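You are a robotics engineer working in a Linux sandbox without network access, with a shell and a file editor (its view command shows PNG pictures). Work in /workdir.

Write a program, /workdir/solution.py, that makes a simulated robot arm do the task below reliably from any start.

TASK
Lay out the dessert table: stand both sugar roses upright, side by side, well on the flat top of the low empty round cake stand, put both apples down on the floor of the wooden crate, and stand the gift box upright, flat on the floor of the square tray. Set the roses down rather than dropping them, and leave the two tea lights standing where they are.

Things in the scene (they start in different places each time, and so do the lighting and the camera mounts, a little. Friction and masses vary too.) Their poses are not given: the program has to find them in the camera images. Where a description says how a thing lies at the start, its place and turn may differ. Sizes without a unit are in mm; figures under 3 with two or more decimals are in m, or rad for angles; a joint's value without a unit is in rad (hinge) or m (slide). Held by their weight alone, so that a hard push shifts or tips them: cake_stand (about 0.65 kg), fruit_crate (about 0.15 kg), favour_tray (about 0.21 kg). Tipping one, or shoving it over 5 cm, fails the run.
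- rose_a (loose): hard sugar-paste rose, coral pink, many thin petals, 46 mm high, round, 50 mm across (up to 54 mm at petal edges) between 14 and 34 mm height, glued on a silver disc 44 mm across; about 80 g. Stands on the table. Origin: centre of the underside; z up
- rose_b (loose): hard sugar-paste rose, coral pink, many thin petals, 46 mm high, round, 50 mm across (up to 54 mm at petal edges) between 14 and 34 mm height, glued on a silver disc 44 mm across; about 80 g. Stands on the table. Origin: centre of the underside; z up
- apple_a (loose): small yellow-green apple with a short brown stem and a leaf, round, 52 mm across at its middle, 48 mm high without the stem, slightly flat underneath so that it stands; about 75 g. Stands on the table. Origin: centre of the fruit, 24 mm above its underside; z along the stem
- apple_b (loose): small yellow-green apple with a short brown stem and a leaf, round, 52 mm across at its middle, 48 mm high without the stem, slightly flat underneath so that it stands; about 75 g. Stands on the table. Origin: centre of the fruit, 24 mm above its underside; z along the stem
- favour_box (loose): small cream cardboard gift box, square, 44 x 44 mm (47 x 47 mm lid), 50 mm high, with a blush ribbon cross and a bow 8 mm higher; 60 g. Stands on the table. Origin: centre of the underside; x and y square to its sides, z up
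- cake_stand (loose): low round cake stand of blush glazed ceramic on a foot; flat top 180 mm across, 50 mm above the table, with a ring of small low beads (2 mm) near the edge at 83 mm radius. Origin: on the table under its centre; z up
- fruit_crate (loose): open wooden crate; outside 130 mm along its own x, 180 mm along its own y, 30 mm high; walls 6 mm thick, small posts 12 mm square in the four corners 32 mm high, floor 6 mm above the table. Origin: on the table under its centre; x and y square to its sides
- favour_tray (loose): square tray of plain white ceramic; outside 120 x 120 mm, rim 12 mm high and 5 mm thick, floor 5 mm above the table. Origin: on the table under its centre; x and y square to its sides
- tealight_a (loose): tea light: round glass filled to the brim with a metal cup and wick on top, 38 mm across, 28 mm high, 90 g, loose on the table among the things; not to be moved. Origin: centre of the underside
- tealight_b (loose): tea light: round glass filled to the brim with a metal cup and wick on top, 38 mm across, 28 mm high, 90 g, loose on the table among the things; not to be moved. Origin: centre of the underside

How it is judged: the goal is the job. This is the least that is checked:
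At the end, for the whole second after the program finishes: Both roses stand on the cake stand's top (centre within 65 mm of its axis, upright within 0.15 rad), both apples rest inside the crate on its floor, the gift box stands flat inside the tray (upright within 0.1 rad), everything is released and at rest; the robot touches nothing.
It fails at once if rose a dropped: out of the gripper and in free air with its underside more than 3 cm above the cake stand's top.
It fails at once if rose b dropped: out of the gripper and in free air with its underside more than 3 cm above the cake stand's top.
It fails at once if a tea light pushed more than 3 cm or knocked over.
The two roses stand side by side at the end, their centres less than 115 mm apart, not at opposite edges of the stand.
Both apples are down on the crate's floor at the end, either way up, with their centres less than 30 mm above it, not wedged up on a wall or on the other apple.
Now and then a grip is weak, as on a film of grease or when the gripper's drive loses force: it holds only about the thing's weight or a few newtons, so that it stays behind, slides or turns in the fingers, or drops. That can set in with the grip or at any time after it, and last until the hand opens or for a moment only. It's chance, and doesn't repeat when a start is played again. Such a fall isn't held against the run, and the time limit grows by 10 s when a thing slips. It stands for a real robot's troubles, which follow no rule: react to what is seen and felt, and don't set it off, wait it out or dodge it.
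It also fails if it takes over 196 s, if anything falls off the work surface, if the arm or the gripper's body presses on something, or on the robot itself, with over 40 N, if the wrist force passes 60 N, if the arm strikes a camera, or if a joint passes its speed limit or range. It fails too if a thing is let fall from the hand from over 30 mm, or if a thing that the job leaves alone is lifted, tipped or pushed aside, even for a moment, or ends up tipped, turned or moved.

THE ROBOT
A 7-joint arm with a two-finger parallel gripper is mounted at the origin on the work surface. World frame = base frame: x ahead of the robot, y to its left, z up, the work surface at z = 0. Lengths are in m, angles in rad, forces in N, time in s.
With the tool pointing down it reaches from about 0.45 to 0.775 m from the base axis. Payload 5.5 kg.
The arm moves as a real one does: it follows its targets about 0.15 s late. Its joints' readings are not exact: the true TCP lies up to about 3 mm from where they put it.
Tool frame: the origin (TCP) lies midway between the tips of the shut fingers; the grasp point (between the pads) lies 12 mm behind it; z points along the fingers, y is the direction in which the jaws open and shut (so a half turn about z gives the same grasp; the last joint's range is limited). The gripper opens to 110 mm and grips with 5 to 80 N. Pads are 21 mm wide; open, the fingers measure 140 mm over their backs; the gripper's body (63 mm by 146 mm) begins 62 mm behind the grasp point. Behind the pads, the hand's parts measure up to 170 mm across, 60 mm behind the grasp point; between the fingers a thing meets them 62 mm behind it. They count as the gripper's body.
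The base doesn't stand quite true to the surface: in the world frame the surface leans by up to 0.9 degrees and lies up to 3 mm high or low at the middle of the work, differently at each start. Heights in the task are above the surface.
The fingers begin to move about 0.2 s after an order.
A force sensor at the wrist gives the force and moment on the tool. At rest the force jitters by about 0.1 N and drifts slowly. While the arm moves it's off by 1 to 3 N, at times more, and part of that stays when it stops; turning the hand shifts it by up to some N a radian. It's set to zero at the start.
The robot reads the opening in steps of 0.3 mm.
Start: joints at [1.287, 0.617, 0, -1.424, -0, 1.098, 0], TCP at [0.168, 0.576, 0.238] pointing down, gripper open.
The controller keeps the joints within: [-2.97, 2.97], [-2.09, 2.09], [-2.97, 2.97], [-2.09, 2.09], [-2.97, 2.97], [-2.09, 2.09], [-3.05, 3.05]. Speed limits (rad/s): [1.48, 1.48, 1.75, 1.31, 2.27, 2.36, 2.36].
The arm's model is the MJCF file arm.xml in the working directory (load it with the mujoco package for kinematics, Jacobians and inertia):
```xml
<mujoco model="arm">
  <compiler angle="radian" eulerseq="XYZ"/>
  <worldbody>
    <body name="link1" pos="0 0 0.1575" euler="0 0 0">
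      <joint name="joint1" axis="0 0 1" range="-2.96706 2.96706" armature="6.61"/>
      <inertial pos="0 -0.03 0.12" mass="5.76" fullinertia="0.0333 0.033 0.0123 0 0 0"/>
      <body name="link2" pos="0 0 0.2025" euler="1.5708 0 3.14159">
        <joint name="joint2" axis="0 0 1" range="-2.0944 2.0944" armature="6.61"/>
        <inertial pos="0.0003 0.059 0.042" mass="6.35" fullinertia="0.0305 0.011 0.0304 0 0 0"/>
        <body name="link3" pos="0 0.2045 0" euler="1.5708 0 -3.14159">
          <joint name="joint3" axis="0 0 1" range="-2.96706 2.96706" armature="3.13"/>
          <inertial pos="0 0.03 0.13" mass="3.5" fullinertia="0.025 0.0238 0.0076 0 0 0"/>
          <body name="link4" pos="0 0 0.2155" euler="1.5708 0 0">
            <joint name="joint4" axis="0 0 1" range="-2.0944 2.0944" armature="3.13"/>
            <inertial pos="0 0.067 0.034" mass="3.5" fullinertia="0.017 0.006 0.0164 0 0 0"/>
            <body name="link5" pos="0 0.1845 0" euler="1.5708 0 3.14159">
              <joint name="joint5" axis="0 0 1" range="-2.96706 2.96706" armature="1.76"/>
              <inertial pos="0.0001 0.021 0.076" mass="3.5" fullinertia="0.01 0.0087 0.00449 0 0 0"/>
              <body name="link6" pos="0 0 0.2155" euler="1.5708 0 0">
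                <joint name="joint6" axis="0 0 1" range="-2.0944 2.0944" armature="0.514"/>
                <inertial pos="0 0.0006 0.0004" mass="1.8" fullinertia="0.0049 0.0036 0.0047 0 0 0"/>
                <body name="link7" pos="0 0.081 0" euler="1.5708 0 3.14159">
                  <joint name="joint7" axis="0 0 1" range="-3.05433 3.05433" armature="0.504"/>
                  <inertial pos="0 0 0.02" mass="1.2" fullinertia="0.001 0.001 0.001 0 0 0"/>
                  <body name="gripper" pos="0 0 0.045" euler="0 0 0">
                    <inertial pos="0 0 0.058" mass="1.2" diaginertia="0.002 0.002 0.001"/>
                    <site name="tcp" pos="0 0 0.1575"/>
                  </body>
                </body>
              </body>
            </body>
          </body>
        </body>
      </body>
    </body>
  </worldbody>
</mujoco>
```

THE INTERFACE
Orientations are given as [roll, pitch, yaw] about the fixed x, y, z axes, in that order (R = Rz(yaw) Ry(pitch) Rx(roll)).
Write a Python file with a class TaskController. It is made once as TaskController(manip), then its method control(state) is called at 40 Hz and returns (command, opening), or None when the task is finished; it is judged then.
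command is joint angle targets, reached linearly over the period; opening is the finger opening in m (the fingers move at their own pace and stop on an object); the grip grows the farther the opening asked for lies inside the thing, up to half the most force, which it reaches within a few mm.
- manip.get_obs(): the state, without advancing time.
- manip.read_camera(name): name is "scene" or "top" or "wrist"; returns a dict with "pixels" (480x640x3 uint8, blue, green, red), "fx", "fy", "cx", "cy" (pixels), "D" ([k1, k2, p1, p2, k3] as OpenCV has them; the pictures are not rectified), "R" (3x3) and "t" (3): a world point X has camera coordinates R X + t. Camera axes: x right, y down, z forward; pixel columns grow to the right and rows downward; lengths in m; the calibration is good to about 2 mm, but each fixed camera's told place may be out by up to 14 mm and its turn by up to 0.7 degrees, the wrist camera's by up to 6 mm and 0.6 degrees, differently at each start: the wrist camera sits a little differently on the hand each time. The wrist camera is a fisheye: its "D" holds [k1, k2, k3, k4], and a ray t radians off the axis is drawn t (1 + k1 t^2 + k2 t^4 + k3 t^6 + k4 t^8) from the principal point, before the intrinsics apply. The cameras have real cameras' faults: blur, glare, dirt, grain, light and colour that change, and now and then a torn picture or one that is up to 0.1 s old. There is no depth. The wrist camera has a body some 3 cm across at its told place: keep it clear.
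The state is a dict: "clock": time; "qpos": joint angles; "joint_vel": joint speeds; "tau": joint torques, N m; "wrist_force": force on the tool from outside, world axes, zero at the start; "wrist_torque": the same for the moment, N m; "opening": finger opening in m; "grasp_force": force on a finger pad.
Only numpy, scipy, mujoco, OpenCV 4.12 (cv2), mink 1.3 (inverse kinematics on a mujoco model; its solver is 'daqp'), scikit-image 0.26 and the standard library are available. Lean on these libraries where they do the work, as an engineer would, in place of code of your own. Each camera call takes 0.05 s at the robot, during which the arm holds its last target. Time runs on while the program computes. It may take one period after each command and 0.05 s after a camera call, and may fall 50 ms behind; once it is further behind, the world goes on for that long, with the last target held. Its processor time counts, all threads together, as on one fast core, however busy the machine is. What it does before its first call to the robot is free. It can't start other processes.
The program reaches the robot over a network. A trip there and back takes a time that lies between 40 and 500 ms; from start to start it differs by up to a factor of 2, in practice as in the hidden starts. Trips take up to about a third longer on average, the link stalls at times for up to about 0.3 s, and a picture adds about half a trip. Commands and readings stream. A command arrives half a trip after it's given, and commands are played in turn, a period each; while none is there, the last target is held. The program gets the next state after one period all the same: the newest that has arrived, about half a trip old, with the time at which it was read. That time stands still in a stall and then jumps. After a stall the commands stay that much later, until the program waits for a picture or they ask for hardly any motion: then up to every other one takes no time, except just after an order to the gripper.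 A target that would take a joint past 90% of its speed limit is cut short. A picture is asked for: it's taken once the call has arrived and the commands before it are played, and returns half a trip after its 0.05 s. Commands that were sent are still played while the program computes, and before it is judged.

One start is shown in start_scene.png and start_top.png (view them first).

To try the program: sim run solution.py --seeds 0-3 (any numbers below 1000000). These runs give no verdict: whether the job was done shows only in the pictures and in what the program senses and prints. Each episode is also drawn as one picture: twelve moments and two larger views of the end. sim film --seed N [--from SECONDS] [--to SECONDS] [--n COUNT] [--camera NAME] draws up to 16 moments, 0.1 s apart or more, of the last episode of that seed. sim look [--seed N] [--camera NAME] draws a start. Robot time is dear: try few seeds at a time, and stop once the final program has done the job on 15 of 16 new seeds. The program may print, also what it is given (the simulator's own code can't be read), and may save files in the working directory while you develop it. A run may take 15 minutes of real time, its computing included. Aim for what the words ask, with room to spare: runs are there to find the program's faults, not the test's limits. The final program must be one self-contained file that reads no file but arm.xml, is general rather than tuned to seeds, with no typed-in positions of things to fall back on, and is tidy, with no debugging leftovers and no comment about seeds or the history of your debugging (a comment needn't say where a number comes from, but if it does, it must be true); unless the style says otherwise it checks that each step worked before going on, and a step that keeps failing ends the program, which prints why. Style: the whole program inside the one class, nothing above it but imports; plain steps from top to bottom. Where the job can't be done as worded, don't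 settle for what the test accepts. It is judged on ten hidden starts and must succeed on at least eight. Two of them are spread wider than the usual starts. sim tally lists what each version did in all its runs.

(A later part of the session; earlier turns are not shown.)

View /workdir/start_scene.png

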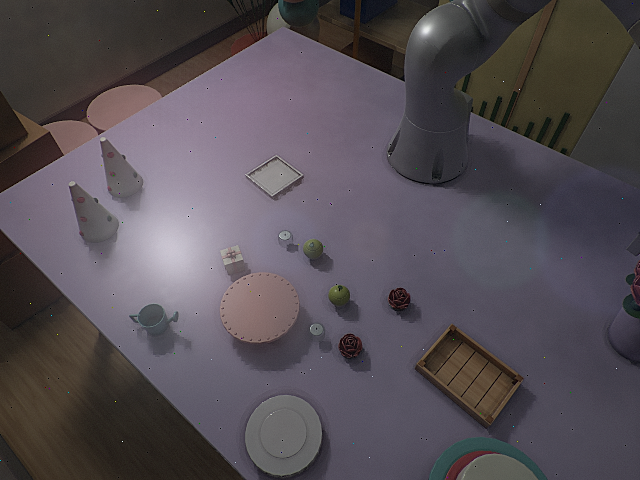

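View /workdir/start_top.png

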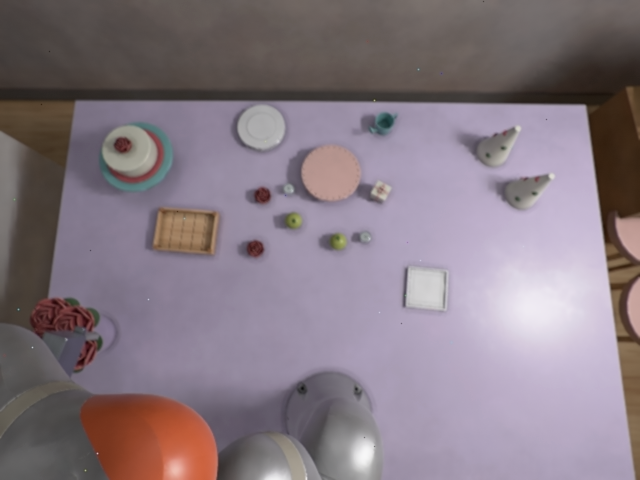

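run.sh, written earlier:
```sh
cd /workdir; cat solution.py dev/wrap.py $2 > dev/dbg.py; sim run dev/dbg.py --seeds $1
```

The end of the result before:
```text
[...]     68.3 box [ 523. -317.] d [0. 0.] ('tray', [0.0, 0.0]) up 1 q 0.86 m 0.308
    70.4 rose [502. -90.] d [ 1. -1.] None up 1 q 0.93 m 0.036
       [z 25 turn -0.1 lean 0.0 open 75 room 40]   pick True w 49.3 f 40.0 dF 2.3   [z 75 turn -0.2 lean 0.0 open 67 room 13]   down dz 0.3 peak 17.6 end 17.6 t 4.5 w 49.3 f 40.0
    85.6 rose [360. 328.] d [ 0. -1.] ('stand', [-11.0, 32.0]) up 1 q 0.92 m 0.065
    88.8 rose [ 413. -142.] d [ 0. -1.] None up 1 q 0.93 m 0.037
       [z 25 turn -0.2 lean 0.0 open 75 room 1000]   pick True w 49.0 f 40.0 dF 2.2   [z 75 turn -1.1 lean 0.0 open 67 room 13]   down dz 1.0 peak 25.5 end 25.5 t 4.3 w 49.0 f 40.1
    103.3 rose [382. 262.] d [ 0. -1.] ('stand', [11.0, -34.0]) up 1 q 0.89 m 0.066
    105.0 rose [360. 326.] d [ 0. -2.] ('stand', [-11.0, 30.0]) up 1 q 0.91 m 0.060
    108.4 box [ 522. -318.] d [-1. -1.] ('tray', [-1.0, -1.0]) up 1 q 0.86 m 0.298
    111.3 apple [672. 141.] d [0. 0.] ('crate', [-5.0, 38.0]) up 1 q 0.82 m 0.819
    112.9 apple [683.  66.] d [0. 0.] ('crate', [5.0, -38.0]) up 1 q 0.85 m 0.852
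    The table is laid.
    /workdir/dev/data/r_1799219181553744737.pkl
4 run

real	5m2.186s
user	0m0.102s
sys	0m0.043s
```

```bash
cd /workdir; rm dev/data/r_*; PYTHONPATH=dev python - <<'EOF'
from ed import Ed
e=Ed()
e.rep("""if self.state["opening"] < self.opening + 0.0012:""","""if self.state["opening"] < self.opening + 0.0012 and self.state["grasp_force"] < 0.3:""")
e.between("        offsets = {\"stand\"","        yaws = goal.yaw",'''        offsets = {"stand": self.ring(0.035, None)[::4],
                   "crate": [(0, side * y) for side in (-1, 1) for y in (0.038, 0.047, 0.054)],
                   "tray": [(0, 0)]}[goal.kind]
''')
e.rep("self.within(0.36, 0.80, 1.05)","self.within(0.34, 0.81, 1.1)")
e.save()
s=open('dev/wrap.py').read()
s=s.replace("r=super().best_match(k,*a); print(k,'%.2f'%r[0],end='; '); return r","""r=super().best_match(k,*a); print(k,'%.2f'%r[0],end='')
        if len(s.named(k))==s.KINDS[k]['count']-1: print('/%.2f'%super().best_match(k,a[0],a[1]&~s.footprint(k,s.grid-r[1],r[2],0.015))[0],end='')
        print('; ',end=''); return r""")
open('dev/wrap.py','w').write(s)
EOF
time bash dev/run.sh 20-27 > dev/out1.txt; python - <<'EOF'
import re
for l in open('dev/out1.txt'):
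    if re.search(r'drawn|printed',l): continue
    m=re.search(r'd \[ *(-?\d+)\. +(-?\d+)\.\].*up 1 q (\S+) m (\S+)',l)
    if m and abs(int(m[1]))<3 and abs(int(m[2]))<3 and float(m[3])>.76 and float(m[4])>.03: continue
    print(l.rstrip())
EOF
```

```text
seed 20: ran (107.64 s, 3.73 s of it while the program computed)
  peaks (forces smoothed over 0.04 s; joint_speed as a share of its limit): {'wrist_N': 14.55, 'joint_speed': 0.76}
    crate 0.71/0.34; stand 0.89/0.12; tray 0.89/0.14; apple 0.93; apple 0.91/0.02; rose 0.79; rose 0.78/0.03; box 0.45/0.22; tea light 0.79; tea light 0.78/0.12;
    cam [-2.64 -2.75  1.16  0.86  1.64 -3.12] [ 2.55  1.04 -3.29]
       [z 23 turn -0.5 lean 0.0 open 75 room 31]   pick True w 50.1 f 40.0 dF 1.8   [z 29 turn -1.2 lean 0.0 open 67 room 11]   down dz 2.2 peak 15.0 end 15.0 t 5.3 w 50.1 f 40.0
       [z 23 turn -1.6 lean 0.0 open 75 room 38]   pick True w 50.1 f 40.0 dF 2.1   [z 29 turn -1.3 lean 0.0 open 67 room 11]   down dz 2.2 peak 17.1 end 15.6 t 4.9 w 50.1 f 40.0
       [z 30 turn -2.0 lean 0.0 open 70 room 59]   pick True w 44.0 f 39.8 dF 4.6   [z 35 turn -0.7 lean 0.0 open 62 room 14]   down dz -1.4 peak 11.9 end 9.7 t 4.7 w 44.0 f 39.8
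       [z 25 turn -1.0 lean 0.0 open 75 room 45]   pick True w 49.3 f 40.0 dF 2.1   [z 75 turn -1.1 lean 0.0 open 67 room 13]   down dz 1.6 peak 13.4 end 13.4 t 3.8 w 49.3 f 40.0
       [z 25 turn -0.0 lean 0.0 open 75 room 41]   pick True w 49.3 f 40.0 dF 2.1   [z 75 turn -0.5 lean 0.0 open 67 room 13]   down dz 0.8 peak 10.1 end 10.1 t 3.7 w 49.3 f 40.0
    The table is laid.
    /workdir/dev/data/r_1799219584277937977.pkl
seed 21: stopped at 184.54 s: the program stopped with an error, or used up its computing time (184.54 s, 4.9 s of it while the program computed)
  peaks (forces smoothed over 0.04 s; joint_speed as a share of its limit): {'wrist_N': 57.74, 'joint_speed': 0.77}
    Traceback (most recent call last):
      File "/workdir/dev/dbg.py", line 845, in control
        pickle.dump((s.rec,s.log,s.ev,s.camera_error,s.plane,[(t.kind,t.xy,t.yaw) for t in s.things]),open(name,'wb'))
        ~~~~~~~~~~~^^^^^^^^^^^^^^^^^^^^^^^^^^^^^^^^^^^^^^^^^^^^^^^^^^^^^^^^^^^^^^^^^^^^^^^^^^^^^^^^^^^^^^^^^^^^^^^^^^^
    OSError: [Errno 27] File too large
    crate 0.66/0.33; stand 0.77/0.14; tray 0.85/0.14; apple 0.91; apple 0.88/0.04; rose 0.76; rose 0.75/0.06; box 0.47/0.25; tea light 0.63; tea light 0.58/0.18;
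    cam [ 1.07  3.65  3.34  0.4  -0.28 -2.94] [ 2.   -3.12 -7.03]
       [z 23 turn -2.1 lean 0.0 open 75 room 33]   pick True w 50.1 f 40.0 dF 2.5   [z 29 turn -2.4 lean 0.0 open 67 room 11]   down dz 0.9 peak 21.0 end 21.0 t 5.6 w 50.1 f 40.0
       [z 23 turn -2.5 lean 0.0 open 75 room 94]   pick True w 50.1 f 40.0 dF 3.7   [z 29 turn -2.5 lean 0.0 open 67 room 7]   down dz 49.6 peak 42.8 end 37.7 t 1.8 w 50.1 f 40.0
    apple 0.17; 46.0 apple [373. 287.] d [ -4. -12.] ('crate', [8.0, 41.0]) up 1 q 0.11 m 0.114
    apple 0.34; 49.9 apple [412. 471.] d [ 35. 172.] None up 1 q 0.61 m 0.605
    apple 0.81; 61.4 apple [412. 470.] d [ 35. 172.] None up 1 q 0.94 m 0.936
       [z 23 turn -2.4 lean 0.0 open 75 room 1000]   pick True w 49.8 f 40.0 dF 2.3   [z 29 turn -2.5 lean 0.0 open 67 room 7]   down dz 46.3 peak 60.3 end 60.3 t 1.8 w 49.8 f 40.0
    apple 0.17; 74.7 apple [373. 288.] d [ -4. -11.] ('crate', [8.0, 42.0]) up 1 q 0.09 m 0.093
    apple 0.17; 78.7 apple [371. 271.] d [ -6. -28.] ('crate', [6.0, 25.0]) up 1 q 0.09 m 0.086
    apple 0.79; 90.4 apple [511. 511.] d [134. 212.] None up 1 q 0.93 m 0.935
       [z 23 turn -2.1 lean 0.0 open 75 room 1000]   pick True w 50.1 f 40.0 dF 2.0   [z 29 turn -2.5 lean 0.0 open 67 room 7]   down dz 46.8 peak 47.0 end 47.0 t 1.8 w 50.1 f 40.0
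       WEAK from 97.2 (carry, z 23) to 101.8 gf 12.5
    apple 0.17; 104.5 apple [373. 288.] d [ -4. -11.] ('crate', [8.0, 42.0]) up 1 q 0.10 m 0.099
    apple 0.17; 108.3 apple [369. 281.] d [ -8. -18.] ('crate', [4.0, 35.0]) up 1 q 0.09 m 0.090
    apple 0.72; 120.2 apple [402. 585.] d [ 25. 286.] None up 1 q 0.94 m 0.935
       [z 23 turn -2.5 lean 0.0 open 75 room 1000]   pick True w 50.1 f 40.0 dF 2.5   [z 29 turn -2.5 lean 0.0 open 67 room 7]   down dz 45.8 peak 52.8 end 50.5 t 1.9 w 50.1 f 39.9
    apple 0.17; 134.9 apple [364. 264.] d [-13. -35.] ('crate', [-1.0, 18.0]) up 1 q 0.08 m 0.080
    apple 0.17; 138.8 apple [371. 272.] d [ -6. -27.] ('crate', [6.0, 26.0]) up 1 q 0.08 m 0.085
    apple 0.73; 150.5 apple [481. 592.] d [104. 294.] None up 1 q 0.94 m 0.938
       [z 23 turn -2.5 lean 0.0 open 75 room 1000]   pick True w 50.4 f 40.0 dF 3.6   [z 29 turn -2.5 lean 0.0 open 67 room 7]   down dz 46.1 peak 29.9 end 23.3 t 1.8 w 50.4 f 40.0
    apple 0.17; 165.7 apple [372. 264.] d [ -5. -35.] ('crate', [7.0, 18.0]) up 1 q 0.22 m 0.222
    apple 0.17; 169.6 apple [371. 272.] d [ -6. -27.] ('crate', [6.0, 26.0]) up 1 q 0.24 m 0.235
    apple 0.73; 181.4 apple [483. 585.] d [106. 286.] None up 1 q 0.93 m 0.935
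    Stopped: the apple is not in place after 5 tries
    /workdir/dev/data/r_1799219787544603811.pkl
seed 22: ran (123.41 s, 3.89 s of it while the program computed)
  peaks (forces smoothed over 0.04 s; joint_speed as a share of its limit): {'wrist_N': 15.7, 'joint_speed': 0.75}
    crate 0.83/0.34; stand 0.94/0.04; tray 0.83/0.15; apple 0.93; apple 0.92/0.01; rose 0.83; rose 0.82/0.01; box 0.50/0.10; tea light 0.77; tea light 0.76/0.13;
    cam [ 4.5   2.67 -1.19  0.43  3.02  1.59] [-0.45 -9.54 -6.5 ]
       [z 23 turn -1.4 lean 0.0 open 75 room 36]   pick True w 50.1 f 40.0 dF 2.8   [z 29 turn -1.4 lean 0.0 open 67 room 11]   down dz 0.3 peak 12.2 end 12.2 t 6.3 w 50.1 f 40.0
       [z 23 turn -0.8 lean 0.0 open 75 room 102]   pick True w 50.1 f 40.0 dF 1.9   [z 29 turn -1.6 lean 0.0 open 67 room 11]   down dz 1.2 peak 14.9 end 14.9 t 5.5 w 50.1 f 40.0
       [z 30 turn -0.8 lean 0.0 open 70 room 42]No firm grip on the box.
       pick True w 44.0 f 40.0 dF 0.7   [z 35 turn -0.8 lean 0.0 open 62 room 14]   down dz -1.4 peak 10.8 end 10.8 t 7.5 w 44.0 f 40.0
       [z 25 turn 1.0 lean 0.0 open 75 room 38]   pick True w 49.3 f 40.0 dF 2.4   [z 75 turn 0.9 lean 0.0 open 67 room 13]   down dz 1.7 peak 3.2 end 3.1 t 5.5 w 49.3 f 21.4
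       WEAK from 82.4 (carry, z 102) to 92.0 gf 21.4
       [z 25 turn 0.7 lean 0.0 open 75 room 50]   pick True w 49.0 f 40.0 dF 1.7   [z 75 turn 0.4 lean 0.0 open 67 room 13]   down dz 1.3 peak 15.7 end 15.7 t 4.2 w 49.0 f 40.0
    The table is laid.
    /workdir/dev/data/r_1799219591079841339.pkl
seed 23: stopped at 125.57 s: the force at the wrist passed 60 N (125.57 s, 4.0 s of it while the program computed)
  peaks (forces smoothed over 0.04 s; joint_speed as a share of its limit): {'wrist_N': 69.26, 'joint_speed': 0.77}
    crate 0.53/0.47; stand 0.84/0.14; tray 0.90/0.15; apple 0.91; apple 0.81/0.21; rose 0.79; rose 0.74/0.06; box 0.54/0.23; tea light 0.70; tea light 0.59/0.22;
    cam [-1.27  1.88  6.9   1.03  4.2  -4.89] [ 4.34  0.67 -9.16]
       [z 23 turn -1.9 lean 0.0 open 75 room 37]   pick True w 50.1 f 40.0 dF 2.2   [z 29 turn -2.1 lean 0.0 open 67 room 11]   down dz -1.4 peak 17.1 end 17.1 t 6.4 w 50.1 f 40.0
       [z 23 turn -1.4 lean 0.0 open 75 room 34]No firm grip on the apple.
       [z 23 turn -1.4 lean 0.0 open 75 room 34]   pick True w 50.1 f 40.0 dF 2.7   [z 29 turn -2.2 lean 0.0 open 67 room 11]   down dz -4.5 peak 9.5 end 9.5 t 8.7 w 50.1 f 40.0
       WEAK from 47.2 (carry, z 23) to 53.9 gf 16.5
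    apple 0.88; 61.1 apple [ 475. -400.] d [21.  3.] ('crate', [74.0, 13.0]) up 1 q 0.50 m 0.498
    apple 0.90; 65.1 apple [ 480. -399.] d [26.  4.] ('crate', [79.0, 13.0]) up 1 q 0.51 m 0.508
    apple 0.80; 78.8 apple [ 478. -397.] d [24.  6.] ('crate', [77.0, 15.0]) up 1 q 0.54 m 0.539
    apple 0.89; 82.1 apple [ 478. -402.] d [ 0. -5.] ('crate', [77.0, 10.0]) up 1 q 0.50 m 0.501
    apple 0.90; 86.1 apple [ 478. -399.] d [ 0. -2.] ('crate', [77.0, 13.0]) up 1 q 0.48 m 0.480
    apple 0.80; 100.1 apple [ 478. -397.] d [-0.  1.] ('crate', [77.0, 16.0]) up 1 q 0.51 m 0.511
    apple 0.89; 103.6 apple [ 478. -402.] d [ 0. -5.] ('crate', [77.0, 11.0]) up 1 q 0.50 m 0.502
    apple 0.91; 107.4 apple [ 478. -400.] d [ 0. -3.] ('crate', [77.0, 13.0]) up 1 q 0.48 m 0.484
    apple 0.80; 121.5 apple [ 478. -397.] d [0. 0.] ('crate', [77.0, 16.0]) up 1 q 0.51 m 0.509
       [z 29 turn -0.6 lean 0.0 open 75 room 25]
seed 24: ran (106.61 s, 4.07 s of it while the program computed)
  peaks (forces smoothed over 0.04 s; joint_speed as a share of its limit): {'wrist_N': 15.52, 'joint_speed': 0.75}
    crate 0.68/0.30; stand 0.94/0.23; tray 0.87/0.14; apple 0.89; apple 0.86/0.02; rose 0.83; rose 0.81/0.25; box 0.41/0.13; tea light 0.67; tea light 0.64/0.09;
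    cam [ 2.66 -2.43 -0.76 -4.16 -3.2  -2.22] [ 0.85 12.12 15.29]
       [z 23 turn -0.8 lean 0.0 open 75 room 28]   pick True w 50.1 f 40.0 dF 1.3   [z 29 turn 0.8 lean 0.0 open 67 room 11]   down dz -0.1 peak 10.6 end 10.6 t 4.8 w 50.1 f 40.0
       [z 23 turn -0.1 lean 0.0 open 75 room 32]   pick True w 50.1 f 40.0 dF 1.8   [z 29 turn 0.9 lean 0.0 open 67 room 11]   down dz 1.6 peak 2.6 end 2.3 t 5.7 w 50.4 f 20.2
       WEAK from 36.6 (carry, z 23) to 46.1 gf 20.2
    49.0 apple [559. 380.] d [-3.  2.] ('crate', [-5.0, -45.0]) up 1 q 0.91 m 0.908
       [z 30 turn 0.7 lean 0.0 open 70 room 53]   pick True w 44.0 f 40.0 dF 2.5   [z 35 turn 0.2 lean 0.0 open 62 room 14]   down dz 0.3 peak 16.1 end 16.1 t 4.1 w 44.0 f 40.0
       [z 25 turn 0.7 lean 0.0 open 75 room 71]   pick True w 49.3 f 40.0 dF 2.0   [z 75 turn 0.8 lean 0.0 open 67 room 13]   down dz 0.6 peak 17.3 end 14.1 t 3.8 w 49.3 f 40.0
       [z 25 turn 1.3 lean 0.0 open 75 room 38]   pick True w 49.3 f 40.0 dF 2.3   [z 75 turn 1.2 lean 0.0 open 67 room 13]   down dz 1.9 peak 17.5 end 17.5 t 3.8 w 49.3 f 40.0
    The table is laid.
    /workdir/dev/data/r_1799219845631555435.pkl
seed 25: ran (112.26 s, 3.47 s of it while the program computed)
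  peaks (forces smoothed over 0.04 s; joint_speed as a share of its limit): {'wrist_N': 33.81, 'joint_speed': 0.75}
    crate 0.82/0.32; stand 0.84/0.10; tray 0.75/0.17; apple 0.91; apple 0.88/0.02; rose 0.81; rose 0.76/0.03; box 0.56/0.20; tea light 0.73; tea light 0.69/0.06;
    cam [ 4.29 -4.74 -0.96 -2.84  4.26 -0.73] [  1.44  -7.73 -11.73]
       [z 23 turn -1.7 lean 0.0 open 75 room 31]   pick True w 50.1 f 40.0 dF 3.4   [z 29 turn -2.0 lean 0.0 open 67 room 11]   down dz 1.2 peak 14.5 end 14.4 t 4.7 w 50.1 f 40.0
       [z 23 turn 0.1 lean 0.0 open 75 room 30]   pick True w 50.1 f 40.0 dF 3.3   [z 29 turn 1.3 lean 0.0 open 67 room 11]   down dz -0.4 peak 15.9 end 15.9 t 5.6 w 50.1 f 40.0
       [z 30 turn 1.4 lean 0.0 open 70 room 40]   pick True w 44.0 f 39.9 dF 1.6   [z 35 turn 0.3 lean 0.0 open 62 room 14]   down dz -3.8 peak 12.0 end 12.0 t 7.5 w 44.0 f 39.9
       [z 25 turn 0.9 lean 0.0 open 75 room 33]   pick True w 49.3 f 40.0 dF 1.9   [z 75 turn 0.8 lean 0.0 open 67 room 13]   down dz 3.7 peak 30.6 end 30.6 t 3.2 w 49.3 f 40.0
       [z 25 turn 0.9 lean 0.0 open 75 room 53]   pick True w 49.3 f 40.0 dF 1.6   [z 75 turn 1.0 lean 0.0 open 67 room 13]   down dz 4.0 peak 36.4 end 36.4 t 3.2 w 49.3 f 40.0
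    The table is laid.
    /workdir/dev/data/r_1799219856378403358.pkl
seed 26: ran (102.03 s, 3.69 s of it while the program computed)
  peaks (forces smoothed over 0.04 s; joint_speed as a share of its limit): {'wrist_N': 23.05, 'joint_speed': 0.76}
    crate 0.78/0.18; stand 0.70/0.09; tray 0.88/0.13; apple 0.89; apple 0.42/0.00; rose 0.59; rose 0.32/0.01; box 0.64/0.16; tea light 0.75; tea light 0.67/0.17;
    cam [-4.22 -5.78  8.85  0.13  4.66  0.  ] [ 1.    4.17 -8.56]
       [z 23 turn -1.3 lean 0.0 open 75 room 35]   pick True w 50.1 f 40.0 dF 2.3   [z 29 turn -2.2 lean 0.0 open 67 room 11]   down dz 2.5 peak 18.4 end 18.4 t 4.3 w 50.1 f 40.0
       [z 23 turn -2.7 lean 0.0 open 75 room 81]   pick True w 50.1 f 40.0 dF 2.0   [z 29 turn -2.3 lean 0.0 open 67 room 11]   down dz 1.6 peak 10.8 end 10.8 t 5.7 w 50.1 f 40.0
       [z 30 turn -2.6 lean 0.0 open 70 room 63]   pick True w 44.0 f 40.0 dF 1.3   [z 35 turn -2.8 lean 0.0 open 62 room 14]   down dz -1.7 peak 12.2 end 12.2 t 4.8 w 44.0 f 40.0
       [z 25 turn -1.9 lean 0.0 open 75 room 78]   pick True w 49.3 f 40.0 dF 2.6   [z 75 turn -1.4 lean 0.0 open 67 room 13]   down dz -0.3 peak 25.7 end 22.9 t 4.3 w 49.3 f 40.0
    rose 0.49; 83.8 rose [ 346. -264.] d [-1. -1.] ('stand', [-29.0, -22.0]) up 1 q 0.59 m 0.014
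    rose 0.08; 87.0 rose [ 345. -266.] d [-2. -2.] ('stand', [-30.0, -23.0]) up 0 q 0.21 m 0.048
    rose 0.07; 100.1 rose [620. 478.] d [273. 742.] None up -1 q 0.33 m 0.046
    Stopped: cannot find the rose any more
    /workdir/dev/data/r_1799219872583542159.pkl
seed 27: ran (118.77 s, 4.12 s of it while the program computed)
  peaks (forces smoothed over 0.04 s; joint_speed as a share of its limit): {'wrist_N': 18.84, 'joint_speed': 0.75}
    crate 0.78/0.21; stand 0.91/0.10; tray 0.87/0.17; apple 0.90; apple 0.82/0.01; rose 0.82; rose 0.49/0.02; box 0.55/0.20; tea light 0.82; tea light 0.67/0.23;
    cam [ 3.52  5.75  2.91  3.27  1.42 -1.76] [ 1.53  4.95 11.36]
       [z 23 turn -2.5 lean 0.0 open 75 room 61]   pick True w 50.1 f 40.0 dF 1.9   [z 29 turn -1.2 lean 0.0 open 67 room 11]   down dz -6.0 peak 14.6 end 14.6 t 9.1 w 49.3 f 39.1
       WEAK from 19.8 (carry, z 23) to 31.7 gf 10.1
    35.6 apple [ 347. -291.] d [ 5. -2.] ('crate', [-8.0, -38.0]) up 1 q 0.82 m 0.820
       [z 23 turn -0.1 lean 0.0 open 75 room 38]   pick True w 50.1 f 40.0 dF 1.8   [z 29 turn -1.4 lean 0.0 open 67 room 11]   down dz -1.6 peak 20.3 end 20.3 t 6.8 w 50.1 f 40.0
       [z 30 turn 0.1 lean 0.0 open 70 room 32]   pick True w 44.0 f 39.9 dF 4.0   [z 35 turn 0.5 lean 0.0 open 62 room 14]   down dz -1.0 peak 15.6 end 15.6 t 5.0 w 44.0 f 39.9
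       [z 25 turn -0.7 lean 0.0 open 75 room 39]   pick True w 49.3 f 40.0 dF 1.8   [z 75 turn -0.4 lean 0.0 open 67 room 13]   down dz 1.1 peak 11.1 end 11.1 t 4.0 w 49.3 f 40.0
       [z 25 turn -0.2 lean 0.0 open 75 room 45]   pick True w 49.3 f 40.0 dF 1.9   [z 75 turn 0.6 lean 0.0 open 67 room 13]   down dz 0.9 peak 4.1 end 4.0 t 5.8 w 49.3 f 29.7
       WEAK from 97.0 (carry, z 25) to 105.0 gf 29.7
    The table is laid.
    /workdir/dev/data/r_1799220092584816740.pkl
8 run

real	13m15.785s
user	0m0.091s
sys	0m0.029s
```

```bash
cd /workdir/dev/data; ls -la r_*; mv r_1799219584277937977.pkl A20.pkl; mv r_1799219591079841339.pkl A22.pkl; mv r_1799219845631555435.pkl A24.pkl;  mv r_1799219856378403358.pkl A25.pkl; mv r_1799219872583542159.pkl A26.pkl; mv r_1799220092584816740.pkl A27.pkl; cd /workdir; grep drawn dev/out1.txt; python - <<'EOF'
import pickle,cv2,numpy as np,re
t=open('dev/out1.txt').read()
I=[cv2.imread(re.search(r'seed %d drawn, picture: (\S+)'%s,t)[1]) for s in (21,23)]
cv2.imwrite('dev/f.png',np.hstack(I))
rec,log,ev,*_=pickle.load(open('dev/data/A26.pkl','rb')); n=ev[-3][0]
ims=[]
for i in (0,2,3,n-1,n,n+1,n+3,n+4,n+5):
    im=rec[i][1]['pixels'].astype('f4'); print(np.median(im[150:250,200:440])); ims.append(np.clip(im*140/np.median(im[150:250,200:440]),0,255).astype('u1')[:400])
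cv2.imwrite('dev/m.png',np.vstack([np.hstack(ims[i:i+3]) for i in (0,3,6)]))
EOF
```

View /workdir/dev/f.png

View /workdir/dev/m.png

```text
-rw-r--r-- 1 agent agent 33632859 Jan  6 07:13 r_1799219584277937977.pkl
-rw-r--r-- 1 agent agent 33938978 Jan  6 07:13 r_1799219591079841339.pkl
-rw-r--r-- 1 agent agent 67108864 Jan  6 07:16 r_1799219787544603811.pkl
-rw-r--r-- 1 agent agent 33601219 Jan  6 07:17 r_1799219845631555435.pkl
-rw-r--r-- 1 agent agent 33721353 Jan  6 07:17 r_1799219856378403358.pkl
-rw-r--r-- 1 agent agent 28901137 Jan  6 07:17 r_1799219872583542159.pkl
-rw-r--r-- 1 agent agent 35678129 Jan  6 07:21 r_1799220092584816740.pkl
seed 20 drawn, picture: /workdir/pics/film_28_20.png
seed 21 drawn, picture: /workdir/pics/film_28_21.png
seed 22 drawn, picture: /workdir/pics/film_28_22.png
seed 23 drawn, picture: /workdir/pics/film_28_23.png
seed 24 drawn, picture: /workdir/pics/film_28_24.png
seed 25 drawn, picture: /workdir/pics/film_28_25.png
seed 26 drawn, picture: /workdir/pics/film_28_26.png
seed 27 drawn, picture: /workdir/pics/film_28_27.png
134.0
125.0
135.0
137.0
119.0
136.0
125.0
137.0
119.0
```

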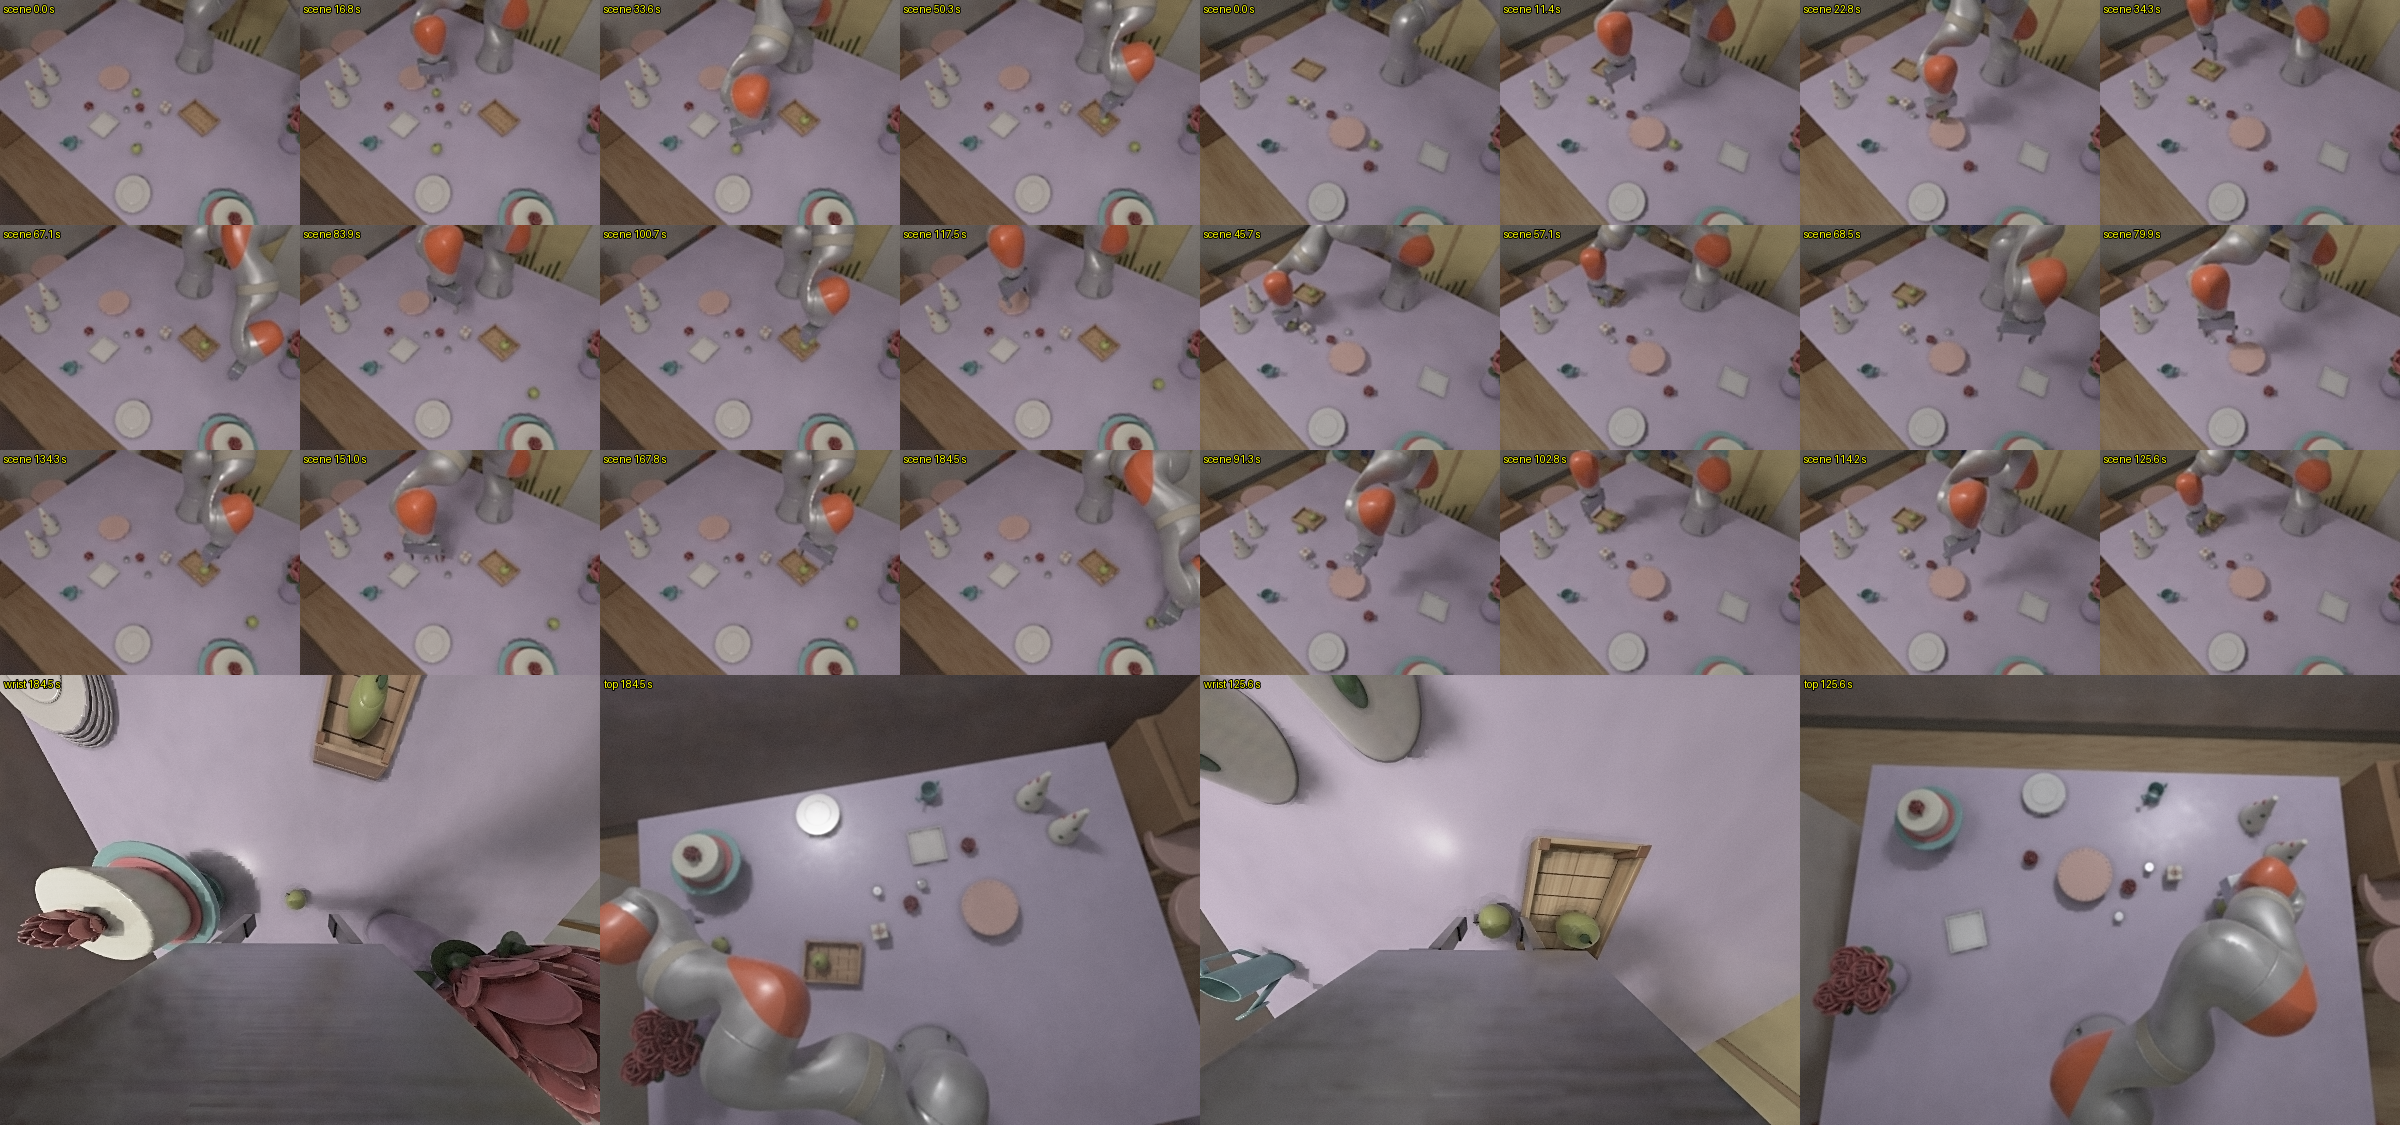

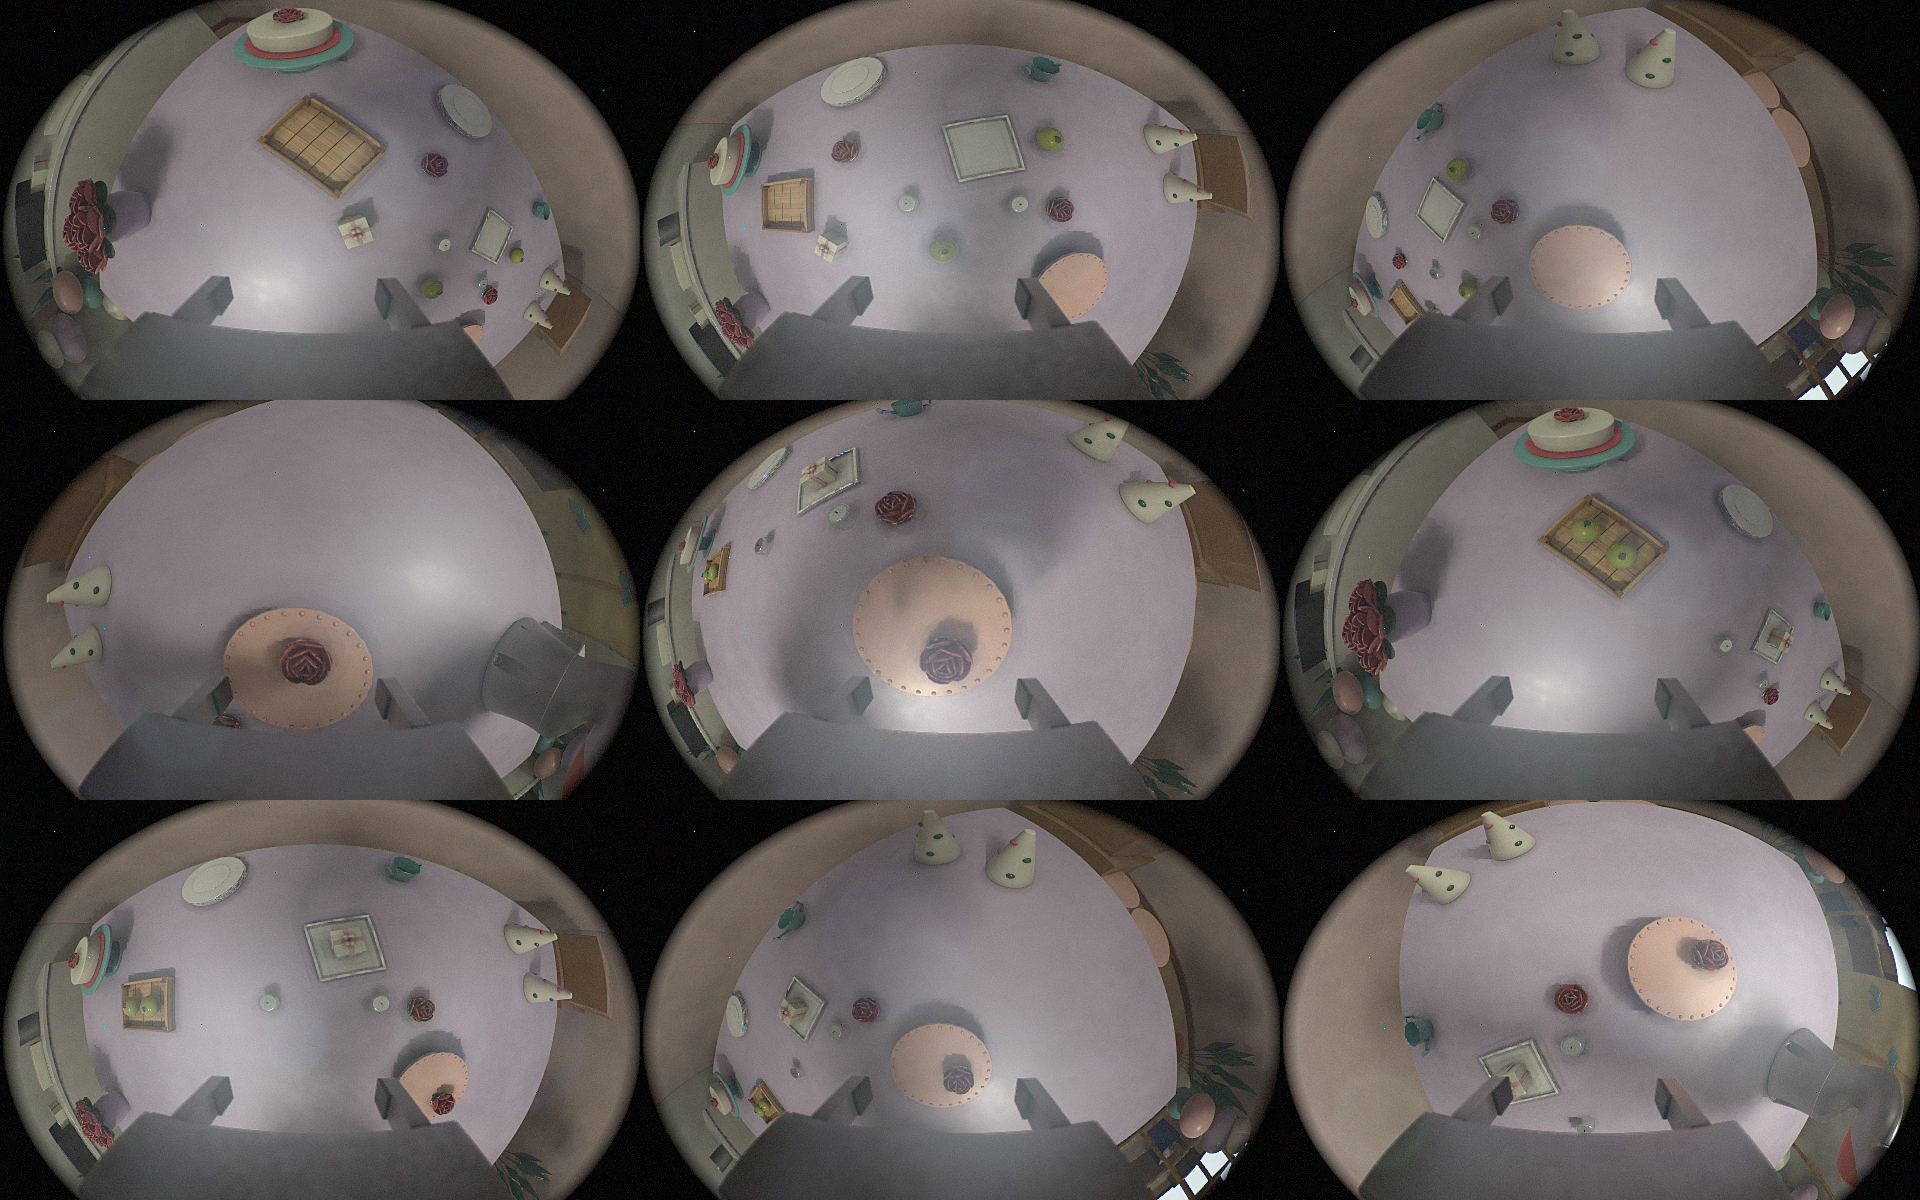

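```bash
cd /workdir; cat > dev/gl.py <<'EOF'
import sys,pickle,cv2,numpy as np
sys.path.insert(0,'.')
from solution import TaskController as T
np.set_printoptions(precision=2,suppress=True,linewidth=170)
rec,log,ev,*_=pickle.load(open('dev/data/A26.pkl','rb')); c=T(None)
mk=lambda r:c.make_view(r[1],*c.hand_at(r[3]),0.11)
c.find_all([mk(r) for r in rec[:6]]); print(c.named('stand')[0].colour)
n=ev[-3][0]; ims=[]
for i,xy,z in ((ev[-4][0]-1,ev[-4][3],.024),(n-1,ev[-3][3],.074),(n,ev[-3][3],.074),(n+4,ev[-3][3],.074),(n+5,ev[-3][3],.074)):
    v=mk(rec[i]); span=np.arange(-80,81)/1000; P=c.project(v,c.to_world(np.array([*xy,z])+np.dstack([*np.meshgrid(span,span),np.zeros((161,161))])))
    s=np.nan_to_num(c.sample(v,P)); im=cv2.remap(rec[i][1]['pixels'],P.astype('f4'),None,1)
    print(np.median(s[65:95,65:95],(0,1)),np.percentile(im[60:100,60:100],[3,50,97],axis=(0,1)).tolist())
    g=lambda a: cv2.applyColorMap(np.clip(128+a*128/.3,0,255).astype(np.uint8),cv2.COLORMAP_TURBO)
    ims.append(np.vstack([im,g(s[...,0]),g(s[...,1])]))
A=cv2.resize(np.hstack(ims),None,fx=2,fy=2)
# coverage
sh=rec[0][1]; p0,R0=c.hand_at(rec[0][3]); Rc=sh['R']@R0; tc=sh['R']@p0+sh['t']
out=[]
for S in ([(0.62,0.52,0.26,0),(0.25,0.54,0.22,1.4),(0,0.50,0.26,0),(-0.62,0.52,0.26,0),(-0.25,0.54,0.22,-1.4),(0,0.64,0.20,-2.6)],
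          [(0.8,0.45,0.28,0),(0.45,0.54,0.24,1.3),(0.1,0.45,0.27,0),(-0.45,0.54,0.24,-1.3),(-0.8,0.45,0.28,0),(-0.55,0.58,0.26,1.3),(-0.1,0.66,0.24,2.6),(0.4,0.62,0.26,2.6)],
          [(0.8,0.45,0.28,0),(0.5,0.50,0.26,1.0),(0.0,0.45,0.27,0),(-0.5,0.50,0.26,-1.0),(-0.8,0.45,0.28,0),(-0.5,0.68,0.26,2.0),(0,0.68,0.22,2.8),(0.5,0.68,0.26,2.8)]):
    cnt=0
    for b,r,h,t in S:
        pose=np.array([r*np.cos(b),r*np.sin(b),h,t,0]); R=c.axes(pose); s2=dict(sh); s2['R']=Rc@R.T; s2['t']=tc-s2['R']@pose[:3]
        v=c.make_view(s2,pose[:3],R,0.11); v.colour=v.colour*0+1; cnt=cnt+c.top_down([v],0.028)[...,0]
    im=cv2.applyColorMap((cnt*36).astype('u1'),cv2.COLORMAP_JET); W=c.within(.33,.8,1.1); print([(cnt[W]<k+.5).mean().round(3) for k in (0,1,2)]); im[~W]//=3; out.append(im.transpose(1,0,2)[::-1,::-1])
B=np.hstack(out); cv2.imwrite('dev/m.png',np.vstack([A,cv2.resize(B,(A.shape[1],300))]))
EOF
python dev/gl.py
```

View /workdir/dev/m.png

```text
(np.float32(0.06486665), np.float32(-0.105517626))
[ 0.26 -0.04] [[40.0, 38.0, 45.0], [53.0, 53.0, 73.0], [81.0, 86.0, 126.0]]
[ 0.21 -0.05] [[41.97, 41.0, 47.0], [55.0, 55.0, 74.0], [80.0, 84.0, 123.0]]
[-0.01  0.02] [[94.0, 87.0, 84.0], [104.0, 97.0, 102.0], [120.0, 117.02999999999997, 147.0]]
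[-0.    0.02] [[98.0, 92.0, 90.0], [108.0, 102.0, 108.0], [134.08999999999992, 135.14999999999986, 162.02999999999997]]
[ 0.05 -0.01] [[85.0, 81.0, 81.0], [97.0, 94.0, 106.0], [115.0, 118.02999999999997, 150.0]]
[np.float64(0.0), np.float64(0.057), np.float64(0.263)]
[np.float64(0.0), np.float64(0.0), np.float64(0.107)]
[np.float64(0.0), np.float64(0.0), np.float64(0.069)]
```

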